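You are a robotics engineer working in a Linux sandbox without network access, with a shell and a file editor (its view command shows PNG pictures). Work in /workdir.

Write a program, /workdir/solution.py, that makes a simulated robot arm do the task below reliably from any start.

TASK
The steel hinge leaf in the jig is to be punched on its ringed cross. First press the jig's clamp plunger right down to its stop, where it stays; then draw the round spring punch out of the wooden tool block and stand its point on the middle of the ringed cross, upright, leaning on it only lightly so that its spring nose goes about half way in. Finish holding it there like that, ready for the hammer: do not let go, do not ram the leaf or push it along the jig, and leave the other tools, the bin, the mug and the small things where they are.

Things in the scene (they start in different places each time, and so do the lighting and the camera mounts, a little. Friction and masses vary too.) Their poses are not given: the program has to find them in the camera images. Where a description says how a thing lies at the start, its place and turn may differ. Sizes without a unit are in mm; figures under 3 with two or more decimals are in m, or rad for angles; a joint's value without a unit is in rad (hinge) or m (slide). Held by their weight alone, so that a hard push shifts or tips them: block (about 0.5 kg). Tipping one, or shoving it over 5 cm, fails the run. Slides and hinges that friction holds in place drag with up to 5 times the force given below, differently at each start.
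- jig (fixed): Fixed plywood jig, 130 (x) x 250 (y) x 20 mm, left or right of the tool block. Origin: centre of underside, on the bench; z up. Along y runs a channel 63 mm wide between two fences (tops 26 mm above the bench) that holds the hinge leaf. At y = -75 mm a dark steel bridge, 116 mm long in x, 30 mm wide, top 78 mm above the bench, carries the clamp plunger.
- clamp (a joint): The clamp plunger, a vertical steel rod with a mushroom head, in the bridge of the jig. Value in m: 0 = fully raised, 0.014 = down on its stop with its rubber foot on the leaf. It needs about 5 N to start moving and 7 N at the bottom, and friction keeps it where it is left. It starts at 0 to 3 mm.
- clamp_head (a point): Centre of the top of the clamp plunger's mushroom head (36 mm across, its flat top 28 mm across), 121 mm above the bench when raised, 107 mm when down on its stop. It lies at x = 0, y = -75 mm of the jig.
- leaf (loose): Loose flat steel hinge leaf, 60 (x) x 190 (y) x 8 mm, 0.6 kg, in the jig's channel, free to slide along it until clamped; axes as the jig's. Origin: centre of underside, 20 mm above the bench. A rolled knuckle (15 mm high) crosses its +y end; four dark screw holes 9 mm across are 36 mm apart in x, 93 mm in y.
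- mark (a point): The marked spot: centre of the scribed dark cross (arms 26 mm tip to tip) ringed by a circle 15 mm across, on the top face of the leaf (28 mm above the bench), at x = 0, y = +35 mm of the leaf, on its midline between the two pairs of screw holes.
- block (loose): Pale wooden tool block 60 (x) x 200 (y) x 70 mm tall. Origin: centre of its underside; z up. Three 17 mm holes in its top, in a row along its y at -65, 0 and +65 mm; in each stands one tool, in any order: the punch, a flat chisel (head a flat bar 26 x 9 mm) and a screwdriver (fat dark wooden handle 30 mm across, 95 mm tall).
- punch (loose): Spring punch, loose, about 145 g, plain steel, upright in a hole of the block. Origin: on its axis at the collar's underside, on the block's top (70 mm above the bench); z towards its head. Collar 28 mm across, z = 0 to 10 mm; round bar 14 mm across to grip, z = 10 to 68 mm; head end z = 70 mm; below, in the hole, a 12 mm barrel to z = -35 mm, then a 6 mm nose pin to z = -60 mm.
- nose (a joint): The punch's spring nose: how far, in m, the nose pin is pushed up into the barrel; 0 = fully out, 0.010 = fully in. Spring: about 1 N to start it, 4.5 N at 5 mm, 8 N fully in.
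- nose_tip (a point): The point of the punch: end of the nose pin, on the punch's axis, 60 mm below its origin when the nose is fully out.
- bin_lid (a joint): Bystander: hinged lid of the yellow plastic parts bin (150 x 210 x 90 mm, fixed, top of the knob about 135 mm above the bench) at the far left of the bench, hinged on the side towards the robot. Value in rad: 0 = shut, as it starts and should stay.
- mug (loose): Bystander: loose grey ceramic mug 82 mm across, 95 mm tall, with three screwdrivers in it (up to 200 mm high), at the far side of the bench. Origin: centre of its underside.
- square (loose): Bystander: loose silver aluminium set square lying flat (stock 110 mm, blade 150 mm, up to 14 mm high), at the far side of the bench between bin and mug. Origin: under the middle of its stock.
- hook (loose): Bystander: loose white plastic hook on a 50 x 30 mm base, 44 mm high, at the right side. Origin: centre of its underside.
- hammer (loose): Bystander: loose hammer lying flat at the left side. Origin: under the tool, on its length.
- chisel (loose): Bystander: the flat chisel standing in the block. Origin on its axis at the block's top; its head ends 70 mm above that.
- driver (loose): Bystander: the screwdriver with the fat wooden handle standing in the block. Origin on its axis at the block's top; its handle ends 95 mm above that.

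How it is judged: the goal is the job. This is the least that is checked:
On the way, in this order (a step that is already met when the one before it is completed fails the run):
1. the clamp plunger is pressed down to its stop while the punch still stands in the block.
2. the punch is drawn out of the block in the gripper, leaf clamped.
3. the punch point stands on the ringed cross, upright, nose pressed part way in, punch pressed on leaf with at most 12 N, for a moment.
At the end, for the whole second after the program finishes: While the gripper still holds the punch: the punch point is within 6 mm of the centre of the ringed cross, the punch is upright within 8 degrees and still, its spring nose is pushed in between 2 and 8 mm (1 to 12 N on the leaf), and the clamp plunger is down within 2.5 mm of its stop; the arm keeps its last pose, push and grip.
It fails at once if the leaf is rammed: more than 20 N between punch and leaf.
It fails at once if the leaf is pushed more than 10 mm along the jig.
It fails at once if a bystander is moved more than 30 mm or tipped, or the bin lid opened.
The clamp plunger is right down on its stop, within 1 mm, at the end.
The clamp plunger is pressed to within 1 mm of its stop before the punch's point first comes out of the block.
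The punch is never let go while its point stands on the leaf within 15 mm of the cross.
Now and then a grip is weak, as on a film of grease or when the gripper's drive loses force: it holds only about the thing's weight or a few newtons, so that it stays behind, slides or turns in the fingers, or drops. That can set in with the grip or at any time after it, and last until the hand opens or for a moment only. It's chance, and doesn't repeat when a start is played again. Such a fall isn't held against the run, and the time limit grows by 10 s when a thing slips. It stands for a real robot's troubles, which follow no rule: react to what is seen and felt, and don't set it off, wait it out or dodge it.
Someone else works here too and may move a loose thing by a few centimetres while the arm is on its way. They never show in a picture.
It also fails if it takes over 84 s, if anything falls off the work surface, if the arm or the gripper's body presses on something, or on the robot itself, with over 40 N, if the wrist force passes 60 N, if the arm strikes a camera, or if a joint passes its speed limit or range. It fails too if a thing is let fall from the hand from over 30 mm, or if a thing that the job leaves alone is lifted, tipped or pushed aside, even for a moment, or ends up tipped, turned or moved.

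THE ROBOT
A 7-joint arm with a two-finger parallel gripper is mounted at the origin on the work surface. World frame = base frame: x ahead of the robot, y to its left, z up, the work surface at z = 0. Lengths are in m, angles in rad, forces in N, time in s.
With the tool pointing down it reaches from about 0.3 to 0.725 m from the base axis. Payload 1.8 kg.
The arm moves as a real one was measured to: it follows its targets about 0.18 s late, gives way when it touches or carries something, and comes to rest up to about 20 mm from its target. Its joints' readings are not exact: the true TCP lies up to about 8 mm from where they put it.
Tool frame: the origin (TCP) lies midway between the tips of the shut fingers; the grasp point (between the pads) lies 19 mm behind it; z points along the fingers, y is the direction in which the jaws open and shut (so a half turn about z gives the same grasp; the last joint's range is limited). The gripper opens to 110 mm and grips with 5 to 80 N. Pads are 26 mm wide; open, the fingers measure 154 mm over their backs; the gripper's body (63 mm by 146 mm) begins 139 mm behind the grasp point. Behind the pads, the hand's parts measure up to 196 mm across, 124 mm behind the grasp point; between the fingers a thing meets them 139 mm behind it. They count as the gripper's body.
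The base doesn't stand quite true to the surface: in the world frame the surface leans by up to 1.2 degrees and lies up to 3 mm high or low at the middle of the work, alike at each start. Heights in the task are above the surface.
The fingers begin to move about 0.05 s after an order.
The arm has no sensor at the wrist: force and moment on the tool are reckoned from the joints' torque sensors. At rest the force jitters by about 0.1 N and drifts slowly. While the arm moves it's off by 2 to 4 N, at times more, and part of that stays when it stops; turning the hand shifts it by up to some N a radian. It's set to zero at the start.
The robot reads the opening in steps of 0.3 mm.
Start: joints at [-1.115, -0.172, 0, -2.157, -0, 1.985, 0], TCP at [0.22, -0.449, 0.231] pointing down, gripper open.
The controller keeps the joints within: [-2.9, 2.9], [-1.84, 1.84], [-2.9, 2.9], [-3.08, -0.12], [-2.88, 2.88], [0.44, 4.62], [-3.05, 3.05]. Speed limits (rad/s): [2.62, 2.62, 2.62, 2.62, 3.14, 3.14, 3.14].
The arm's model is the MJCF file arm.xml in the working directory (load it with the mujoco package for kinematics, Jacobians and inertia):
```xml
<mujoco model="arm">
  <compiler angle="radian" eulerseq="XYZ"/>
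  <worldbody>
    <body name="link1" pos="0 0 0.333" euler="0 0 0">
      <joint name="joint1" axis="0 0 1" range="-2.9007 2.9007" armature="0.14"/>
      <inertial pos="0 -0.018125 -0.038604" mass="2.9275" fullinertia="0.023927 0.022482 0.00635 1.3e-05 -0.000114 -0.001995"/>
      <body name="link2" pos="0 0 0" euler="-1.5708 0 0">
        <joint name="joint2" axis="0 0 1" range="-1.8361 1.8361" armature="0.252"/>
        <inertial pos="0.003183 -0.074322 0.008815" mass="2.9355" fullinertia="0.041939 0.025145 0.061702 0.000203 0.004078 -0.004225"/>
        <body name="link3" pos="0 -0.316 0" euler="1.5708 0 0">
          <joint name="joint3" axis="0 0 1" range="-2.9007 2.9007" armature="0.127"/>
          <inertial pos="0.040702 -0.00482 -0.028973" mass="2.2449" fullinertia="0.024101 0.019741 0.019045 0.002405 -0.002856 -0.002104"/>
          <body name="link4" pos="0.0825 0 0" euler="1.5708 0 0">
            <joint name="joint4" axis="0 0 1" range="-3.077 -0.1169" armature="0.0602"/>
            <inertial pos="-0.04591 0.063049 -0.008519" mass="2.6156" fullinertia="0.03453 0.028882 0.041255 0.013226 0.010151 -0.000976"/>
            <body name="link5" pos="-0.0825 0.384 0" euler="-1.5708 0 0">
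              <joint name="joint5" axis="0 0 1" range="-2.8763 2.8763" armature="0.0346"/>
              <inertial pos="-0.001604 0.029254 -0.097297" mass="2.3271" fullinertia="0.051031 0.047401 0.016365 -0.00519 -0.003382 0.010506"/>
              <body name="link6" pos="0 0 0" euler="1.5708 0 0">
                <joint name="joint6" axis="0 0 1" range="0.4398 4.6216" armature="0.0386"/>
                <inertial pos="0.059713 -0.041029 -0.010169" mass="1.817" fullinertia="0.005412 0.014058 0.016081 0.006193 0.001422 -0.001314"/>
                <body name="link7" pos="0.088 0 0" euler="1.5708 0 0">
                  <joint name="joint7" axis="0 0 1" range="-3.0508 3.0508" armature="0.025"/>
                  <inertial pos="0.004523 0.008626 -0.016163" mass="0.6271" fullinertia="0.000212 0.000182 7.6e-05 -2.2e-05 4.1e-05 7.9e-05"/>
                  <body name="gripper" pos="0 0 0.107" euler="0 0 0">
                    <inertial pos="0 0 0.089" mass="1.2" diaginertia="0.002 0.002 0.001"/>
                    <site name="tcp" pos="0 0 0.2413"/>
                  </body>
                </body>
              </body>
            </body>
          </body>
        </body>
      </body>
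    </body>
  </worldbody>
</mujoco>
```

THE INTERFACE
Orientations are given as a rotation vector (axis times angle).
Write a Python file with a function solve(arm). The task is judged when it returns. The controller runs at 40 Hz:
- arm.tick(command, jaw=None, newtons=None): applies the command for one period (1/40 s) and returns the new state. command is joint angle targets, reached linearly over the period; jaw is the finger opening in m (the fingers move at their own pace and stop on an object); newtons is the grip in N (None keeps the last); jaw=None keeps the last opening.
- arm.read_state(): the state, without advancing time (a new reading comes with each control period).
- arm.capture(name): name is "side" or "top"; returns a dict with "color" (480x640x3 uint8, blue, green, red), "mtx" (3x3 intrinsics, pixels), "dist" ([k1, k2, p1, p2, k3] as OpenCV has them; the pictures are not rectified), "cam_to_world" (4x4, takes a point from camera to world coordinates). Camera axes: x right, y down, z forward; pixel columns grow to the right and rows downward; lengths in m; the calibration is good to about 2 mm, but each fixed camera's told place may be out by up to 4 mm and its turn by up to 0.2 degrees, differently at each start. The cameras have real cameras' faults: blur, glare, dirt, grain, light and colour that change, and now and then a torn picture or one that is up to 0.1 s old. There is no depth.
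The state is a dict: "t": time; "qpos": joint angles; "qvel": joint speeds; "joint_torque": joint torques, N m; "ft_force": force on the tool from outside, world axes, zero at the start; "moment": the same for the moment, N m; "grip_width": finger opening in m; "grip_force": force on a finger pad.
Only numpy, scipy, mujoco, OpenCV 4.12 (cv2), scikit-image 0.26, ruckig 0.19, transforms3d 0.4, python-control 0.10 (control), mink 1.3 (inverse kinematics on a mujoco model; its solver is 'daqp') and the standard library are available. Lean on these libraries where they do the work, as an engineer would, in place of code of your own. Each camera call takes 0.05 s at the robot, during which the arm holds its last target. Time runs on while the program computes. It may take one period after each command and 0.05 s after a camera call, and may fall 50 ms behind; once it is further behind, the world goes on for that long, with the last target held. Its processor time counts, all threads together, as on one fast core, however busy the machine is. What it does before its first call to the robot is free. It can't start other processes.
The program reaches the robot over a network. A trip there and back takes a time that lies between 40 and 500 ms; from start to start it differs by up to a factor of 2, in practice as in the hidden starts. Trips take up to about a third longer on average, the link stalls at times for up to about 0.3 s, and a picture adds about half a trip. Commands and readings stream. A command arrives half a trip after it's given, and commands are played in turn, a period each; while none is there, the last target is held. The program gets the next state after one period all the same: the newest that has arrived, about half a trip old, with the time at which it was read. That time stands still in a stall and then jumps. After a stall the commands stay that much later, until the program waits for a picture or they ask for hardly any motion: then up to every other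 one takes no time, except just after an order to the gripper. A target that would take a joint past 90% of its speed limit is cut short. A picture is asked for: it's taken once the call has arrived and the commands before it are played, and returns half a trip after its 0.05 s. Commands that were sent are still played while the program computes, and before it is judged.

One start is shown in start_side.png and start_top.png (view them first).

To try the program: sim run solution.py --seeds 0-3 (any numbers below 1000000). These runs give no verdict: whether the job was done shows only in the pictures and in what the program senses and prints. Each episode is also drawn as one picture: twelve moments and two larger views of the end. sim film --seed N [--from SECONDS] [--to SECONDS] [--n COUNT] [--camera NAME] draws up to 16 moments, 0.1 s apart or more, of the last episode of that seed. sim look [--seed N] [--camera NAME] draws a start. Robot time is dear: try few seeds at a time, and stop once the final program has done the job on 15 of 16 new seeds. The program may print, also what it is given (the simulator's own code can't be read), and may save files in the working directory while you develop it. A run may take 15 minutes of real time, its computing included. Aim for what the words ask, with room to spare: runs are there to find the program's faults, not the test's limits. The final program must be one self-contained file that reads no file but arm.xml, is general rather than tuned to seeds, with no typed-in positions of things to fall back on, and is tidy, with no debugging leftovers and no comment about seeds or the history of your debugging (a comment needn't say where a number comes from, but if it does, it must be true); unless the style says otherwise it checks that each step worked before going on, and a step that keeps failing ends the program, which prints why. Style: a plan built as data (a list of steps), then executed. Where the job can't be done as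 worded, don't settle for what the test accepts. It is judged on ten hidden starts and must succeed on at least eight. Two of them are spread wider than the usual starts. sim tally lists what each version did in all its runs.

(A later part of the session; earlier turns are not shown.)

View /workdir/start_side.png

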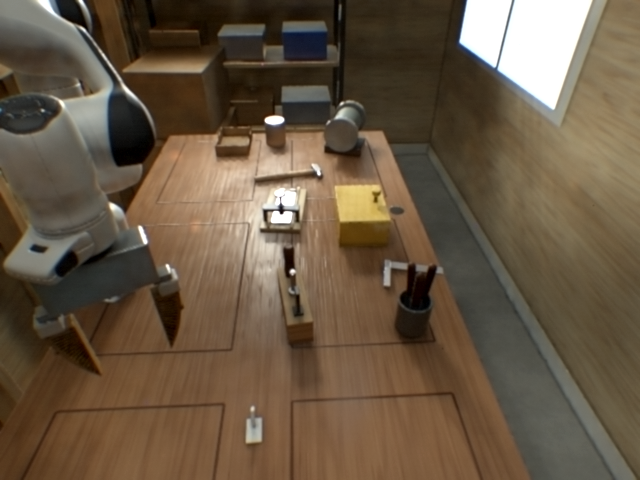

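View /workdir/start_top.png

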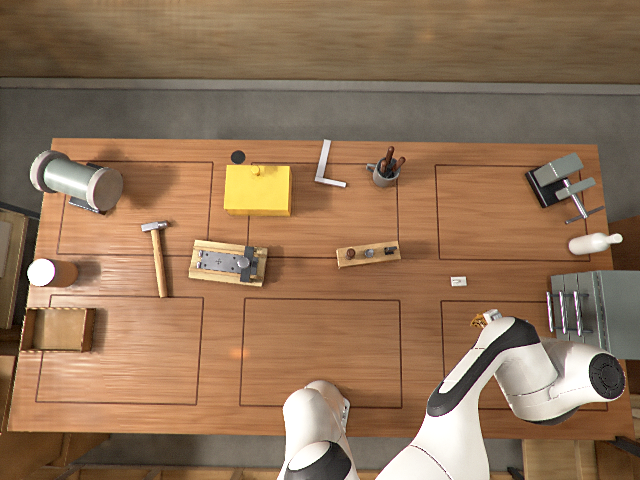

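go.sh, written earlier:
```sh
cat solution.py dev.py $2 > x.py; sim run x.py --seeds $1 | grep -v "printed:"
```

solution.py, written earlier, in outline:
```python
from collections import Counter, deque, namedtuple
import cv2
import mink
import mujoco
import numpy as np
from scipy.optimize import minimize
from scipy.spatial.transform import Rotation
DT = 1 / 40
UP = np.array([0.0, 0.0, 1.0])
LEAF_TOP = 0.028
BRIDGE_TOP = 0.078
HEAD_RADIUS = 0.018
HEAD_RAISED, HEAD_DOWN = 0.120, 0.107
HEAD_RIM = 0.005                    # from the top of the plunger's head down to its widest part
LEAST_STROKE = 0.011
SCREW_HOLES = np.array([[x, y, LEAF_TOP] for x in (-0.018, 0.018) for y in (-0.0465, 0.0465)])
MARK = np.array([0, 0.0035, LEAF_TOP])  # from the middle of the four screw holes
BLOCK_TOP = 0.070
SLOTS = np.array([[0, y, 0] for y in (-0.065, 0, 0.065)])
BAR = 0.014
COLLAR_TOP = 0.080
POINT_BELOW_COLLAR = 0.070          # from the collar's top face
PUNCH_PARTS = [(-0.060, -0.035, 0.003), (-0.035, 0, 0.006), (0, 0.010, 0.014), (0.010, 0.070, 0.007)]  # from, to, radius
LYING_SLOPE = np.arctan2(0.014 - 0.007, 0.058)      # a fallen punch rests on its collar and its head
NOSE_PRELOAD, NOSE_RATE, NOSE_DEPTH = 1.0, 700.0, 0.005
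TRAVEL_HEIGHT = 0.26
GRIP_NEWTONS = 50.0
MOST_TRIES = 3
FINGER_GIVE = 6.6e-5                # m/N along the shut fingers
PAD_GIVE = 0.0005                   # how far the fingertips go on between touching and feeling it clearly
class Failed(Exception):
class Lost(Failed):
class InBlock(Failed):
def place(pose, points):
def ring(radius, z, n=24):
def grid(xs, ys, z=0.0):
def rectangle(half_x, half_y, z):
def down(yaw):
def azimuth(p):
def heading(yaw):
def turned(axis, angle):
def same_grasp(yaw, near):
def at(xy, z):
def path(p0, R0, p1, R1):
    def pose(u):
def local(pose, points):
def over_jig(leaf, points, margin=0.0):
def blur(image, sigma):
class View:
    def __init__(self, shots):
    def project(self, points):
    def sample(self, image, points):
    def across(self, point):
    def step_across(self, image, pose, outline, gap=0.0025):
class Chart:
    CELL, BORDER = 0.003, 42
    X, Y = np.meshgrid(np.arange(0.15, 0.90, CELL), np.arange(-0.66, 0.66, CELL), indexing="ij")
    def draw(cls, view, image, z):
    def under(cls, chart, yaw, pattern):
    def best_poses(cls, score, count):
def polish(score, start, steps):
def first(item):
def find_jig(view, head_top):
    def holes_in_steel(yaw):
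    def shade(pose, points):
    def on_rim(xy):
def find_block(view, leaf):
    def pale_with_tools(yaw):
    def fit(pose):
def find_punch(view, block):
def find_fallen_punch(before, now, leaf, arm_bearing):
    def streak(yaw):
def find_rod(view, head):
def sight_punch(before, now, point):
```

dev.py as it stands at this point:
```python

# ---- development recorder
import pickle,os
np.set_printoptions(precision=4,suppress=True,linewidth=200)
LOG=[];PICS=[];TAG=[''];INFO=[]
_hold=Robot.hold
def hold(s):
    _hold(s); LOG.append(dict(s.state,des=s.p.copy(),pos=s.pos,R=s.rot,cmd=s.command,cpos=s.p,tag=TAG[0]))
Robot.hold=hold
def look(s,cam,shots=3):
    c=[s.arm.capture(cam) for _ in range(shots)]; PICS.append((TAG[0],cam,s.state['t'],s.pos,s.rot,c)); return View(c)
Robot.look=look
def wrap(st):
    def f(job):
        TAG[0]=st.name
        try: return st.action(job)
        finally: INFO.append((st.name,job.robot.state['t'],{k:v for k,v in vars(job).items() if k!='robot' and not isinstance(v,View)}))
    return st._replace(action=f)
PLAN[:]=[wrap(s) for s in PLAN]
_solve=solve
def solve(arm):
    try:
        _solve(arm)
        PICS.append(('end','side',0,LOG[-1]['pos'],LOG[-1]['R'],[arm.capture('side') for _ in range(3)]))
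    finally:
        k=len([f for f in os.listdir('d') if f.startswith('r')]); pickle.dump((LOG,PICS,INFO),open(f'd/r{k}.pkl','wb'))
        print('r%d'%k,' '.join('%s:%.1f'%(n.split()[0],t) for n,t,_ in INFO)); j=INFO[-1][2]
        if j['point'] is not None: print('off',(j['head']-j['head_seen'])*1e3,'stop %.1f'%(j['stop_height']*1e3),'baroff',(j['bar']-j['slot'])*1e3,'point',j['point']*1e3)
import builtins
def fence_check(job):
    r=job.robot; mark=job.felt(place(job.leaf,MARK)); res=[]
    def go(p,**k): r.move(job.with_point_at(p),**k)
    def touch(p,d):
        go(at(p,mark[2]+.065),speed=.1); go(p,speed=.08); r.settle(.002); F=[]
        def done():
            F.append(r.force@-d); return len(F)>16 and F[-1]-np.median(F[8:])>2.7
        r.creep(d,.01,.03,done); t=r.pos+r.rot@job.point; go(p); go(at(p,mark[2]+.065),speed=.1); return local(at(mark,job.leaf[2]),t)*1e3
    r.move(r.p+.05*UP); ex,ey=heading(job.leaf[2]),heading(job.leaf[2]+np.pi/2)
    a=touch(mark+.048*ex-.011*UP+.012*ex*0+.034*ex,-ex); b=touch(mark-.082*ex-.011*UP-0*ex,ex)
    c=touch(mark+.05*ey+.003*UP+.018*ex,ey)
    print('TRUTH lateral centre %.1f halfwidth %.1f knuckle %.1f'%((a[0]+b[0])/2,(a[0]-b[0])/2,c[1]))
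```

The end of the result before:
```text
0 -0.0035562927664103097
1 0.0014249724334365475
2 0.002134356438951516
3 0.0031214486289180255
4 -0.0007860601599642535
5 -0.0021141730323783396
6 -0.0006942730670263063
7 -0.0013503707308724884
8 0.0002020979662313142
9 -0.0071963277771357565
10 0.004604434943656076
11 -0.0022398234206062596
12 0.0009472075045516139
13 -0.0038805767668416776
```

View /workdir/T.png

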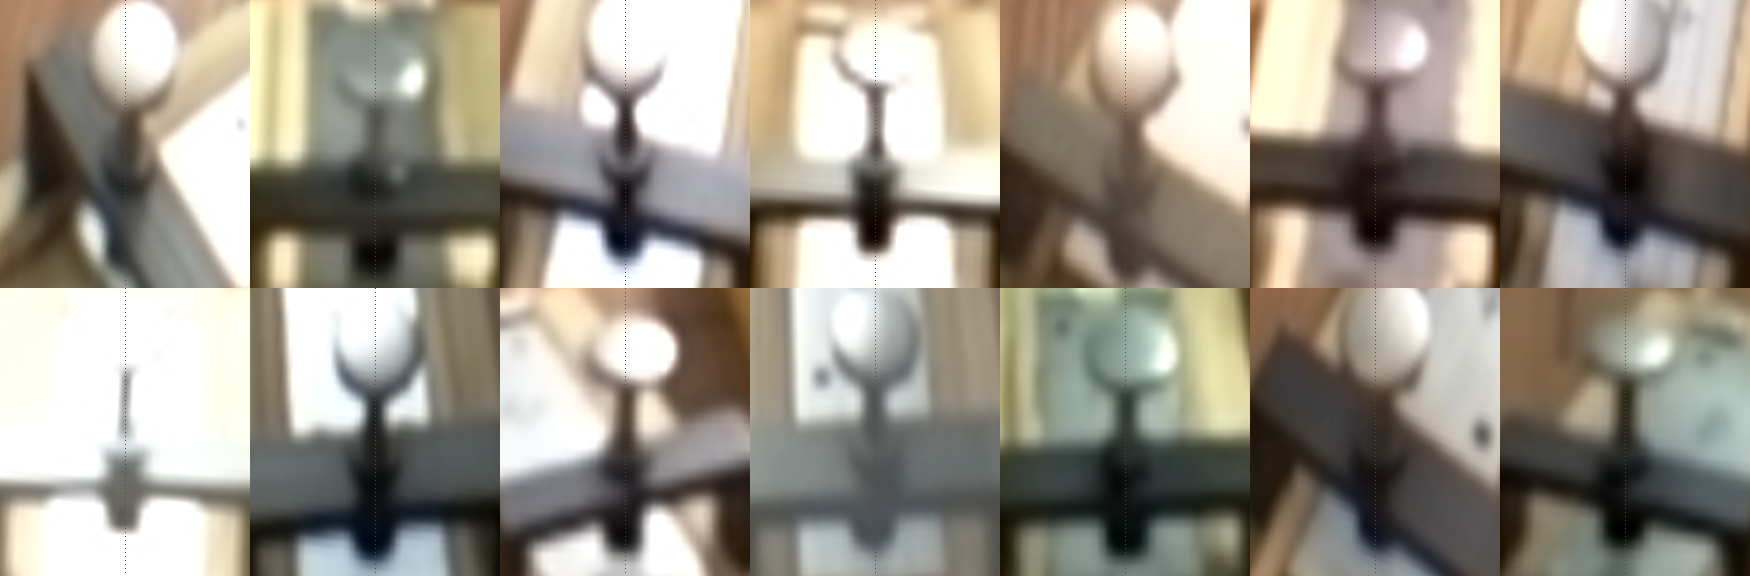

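```bash
cd /workdir; python - <<'E'
s=open('dev.py').read(); open('dev.py','w').write(s[:s.index('import builtins')])
E
cat > cross.py <<'E'
import pickle,numpy as np,cv2,sys
from solution import *
R=[]
for k in sys.argv[1:]:
    L,P,I=pickle.load(open(f'd/r{k}.pkl','rb')); j=I[-1][2]
    s0=[p for p in P if p[1]=='side'][1]; e=P[-1]; v=View(e[5]); u=v.project(place(j['leaf'],MARK)).astype(int)
    c=lambda p:cv2.resize(np.mean([c['color'] for c in p[5]],0)[u[1]-18:u[1]+11,u[0]-14:u[0]+14],None,fx=8,fy=8,interpolation=cv2.INTER_CUBIC)
    a,b=c(s0),c(e); f=lambda a:np.clip(a/np.percentile(a,90),0,1.05)**2.5*230
    hv=[p for p in P if p[0].startswith('check')]; 
    if hv: h=hv[-1]; w=v.project(h[3]).astype(int); h=cv2.resize(np.mean([c['color'] for c in h[5]],0)[w[1]-20:w[1]+50,w[0]-28:w[0]+28],None,fx=4,fy=4,interpolation=cv2.INTER_CUBIC)
    else: h=np.zeros((280,224,3))
    a,b=f(a),f(b); im=np.vstack([h,a,b]).clip(0,255).astype('u1'); cv2.putText(im,k,(5,20),0,.7,(0,255,0)); R.append(im)
while len(R)>8 and len(R)%8: R.append(R[0]*0)
cv2.imwrite('T.png',np.vstack([np.hstack(R[i:i+8]) for i in range(0,len(R),8)]))
E
sh go.sh 12,6,15,16,17,18; python cross.py 14 15 16 17 18 19
```

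View /workdir/T.png

```text
seed 12: ran (52.48 s, 0.48 s of it while the program computed)
  peaks (forces smoothed over 0.04 s; joint_speed as a share of its limit): {'wrist_N': 12.78, 'joint_speed': 0.63}
    sight [ 0.75  1.   37.59  0.75  1.03  2.58]
    rod -0.002311117578438522
    40.6 s, stand the punch: the punch has slid 6 mm down in the grip
    sight [ 0.79 -1.27 40.38  0.8  -1.4   1.77]
    rod -0.002311117578438522
    contact -0.0003278838939362594
    The punch stands on the cross: nose 4.7 mm in, about 2.5 N on the leaf, point 0.9 mm from its aim, grip 50 N.
    r17 look:0.0 feel:9.2 press:13.1 survey:15.4 feel:26.5 grip:29.5 draw:31.4 carry:34.8 check:35.6 stand:40.6 carry:42.2 check:43.0 stand:50.8
    off [ 6.8376 -4.311 ] stop 107.2 baroff [  6.9483 -10.6936] point [-1.5061  0.0002 76.3496]
seed 6: ran (49.04 s, 0.38 s of it while the program computed)
  peaks (forces smoothed over 0.04 s; joint_speed as a share of its limit): {'wrist_N': 19.07, 'joint_speed': 0.71}
    sight [0.9  1.51 3.98 0.9  1.68 2.33]
    rod -0.0003969216488133552
    contact -0.00035438922167785325
    The punch stands on the cross: nose 4.9 mm in, about 3.0 N on the leaf, point 0.7 mm from its aim, grip 50 N.
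    r16 look:0.0 feel:9.1 press:14.3 survey:17.2 feel:29.4 grip:34.4 draw:36.3 carry:40.1 check:41.0 stand:47.3
    off [ 3.2702 -4.547 ] stop 110.4 baroff [9.9247 0.7482] point [ 0.6029  0.0008 69.9789]
seed 15: ran (45.15 s, 0.53 s of it while the program computed)
  peaks (forces smoothed over 0.04 s; joint_speed as a share of its limit): {'wrist_N': 12.42, 'joint_speed': 0.62}
    sight [ 0.76  7.63 41.26  0.77  7.3   2.97]
    rod -0.008186390784067778
    The point is 8 mm aside and the punch leans 0 degrees.
    contact -0.0010115416418840506
    The punch stands on the cross: nose 4.5 mm in, about 3.8 N on the leaf, point 0.6 mm from its aim, grip 50 N.
    r14 look:0.0 feel:8.8 press:13.0 survey:15.3 feel:26.9 grip:31.8 draw:33.7 carry:36.5 check:37.4 stand:43.4
    off [ 3.3143 -3.2141] stop 110.9 baroff [ 6.1356 -0.3072] point [ 7.6935  0.0246 69.9091]
seed 16: ran (45.47 s, 0.41 s of it while the program computed)
  peaks (forces smoothed over 0.04 s; joint_speed as a share of its limit): {'wrist_N': 13.54, 'joint_speed': 0.62}
    sight [ 0.96 -0.45 -0.16  0.97 -0.56 -1.15]
    rod 0.004188117328102035
    contact -8.985202037987972e-05
    The punch stands on the cross: nose 5.0 mm in, about 3.1 N on the leaf, point 0.6 mm from its aim, grip 50 N.
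    r15 look:0.0 feel:9.4 press:14.1 survey:16.3 feel:27.9 grip:31.8 draw:33.7 carry:36.7 check:37.4 stand:43.8
    off [9.6591 1.3687] stop 108.4 baroff [9.1242 2.4091] point [ 0.1504 -0.0004 69.888 ]
seed 17: ran (49.17 s, 0.52 s of it while the program computed)
  peaks (forces smoothed over 0.04 s; joint_speed as a share of its limit): {'wrist_N': 16.91, 'joint_speed': 0.63}
    sight [ 0.96 -0.63 -1.21  0.96 -0.6   0.3 ]
    rod 0.00584660659296896
    contact -0.00016828945905170145
    The punch stands on the cross: nose 4.5 mm in, about 3.5 N on the leaf, point 0.8 mm from its aim, grip 50 N.
    r18 look:0.0 feel:9.2 press:14.7 survey:17.0 feel:29.6 grip:35.5 draw:37.4 carry:40.4 check:41.2 stand:47.1
    off [ 9.1868 -8.2106] stop 109.9 baroff [10.914  -4.5833] point [ 0.0373 -0.     69.7898]
seed 18: ran (46.99 s, 0.38 s of it while the program computed)
  peaks (forces smoothed over 0.04 s; joint_speed as a share of its limit): {'wrist_N': 12.6, 'joint_speed': 0.62}
    sight [ 0.78 -0.09 28.12  0.78 -0.07  0.16]
    rod 0.00032917212945541744
    contact -0.00026498744282021924
    The punch stands on the cross: nose 4.6 mm in, about 3.8 N on the leaf, point 0.8 mm from its aim, grip 50 N.
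    r19 look:0.0 feel:10.4 press:15.4 survey:17.7 feel:29.4 grip:33.5 draw:35.4 carry:38.6 check:39.3 stand:45.3
    off [ 6.4995 -1.1341] stop 107.5 baroff [ 3.9557 -6.1393] point [ 0.1806 -0.0001 69.7281]
seed 6 drawn, picture: /workdir/pics/film_38_6.png
seed 12 drawn, picture: /workdir/pics/film_38_12.png
seed 15 drawn, picture: /workdir/pics/film_38_15.png
seed 16 drawn, picture: /workdir/pics/film_38_16.png
seed 17 drawn, picture: /workdir/pics/film_38_17.png
seed 18 drawn, picture: /workdir/pics/film_38_18.png
6 run
```

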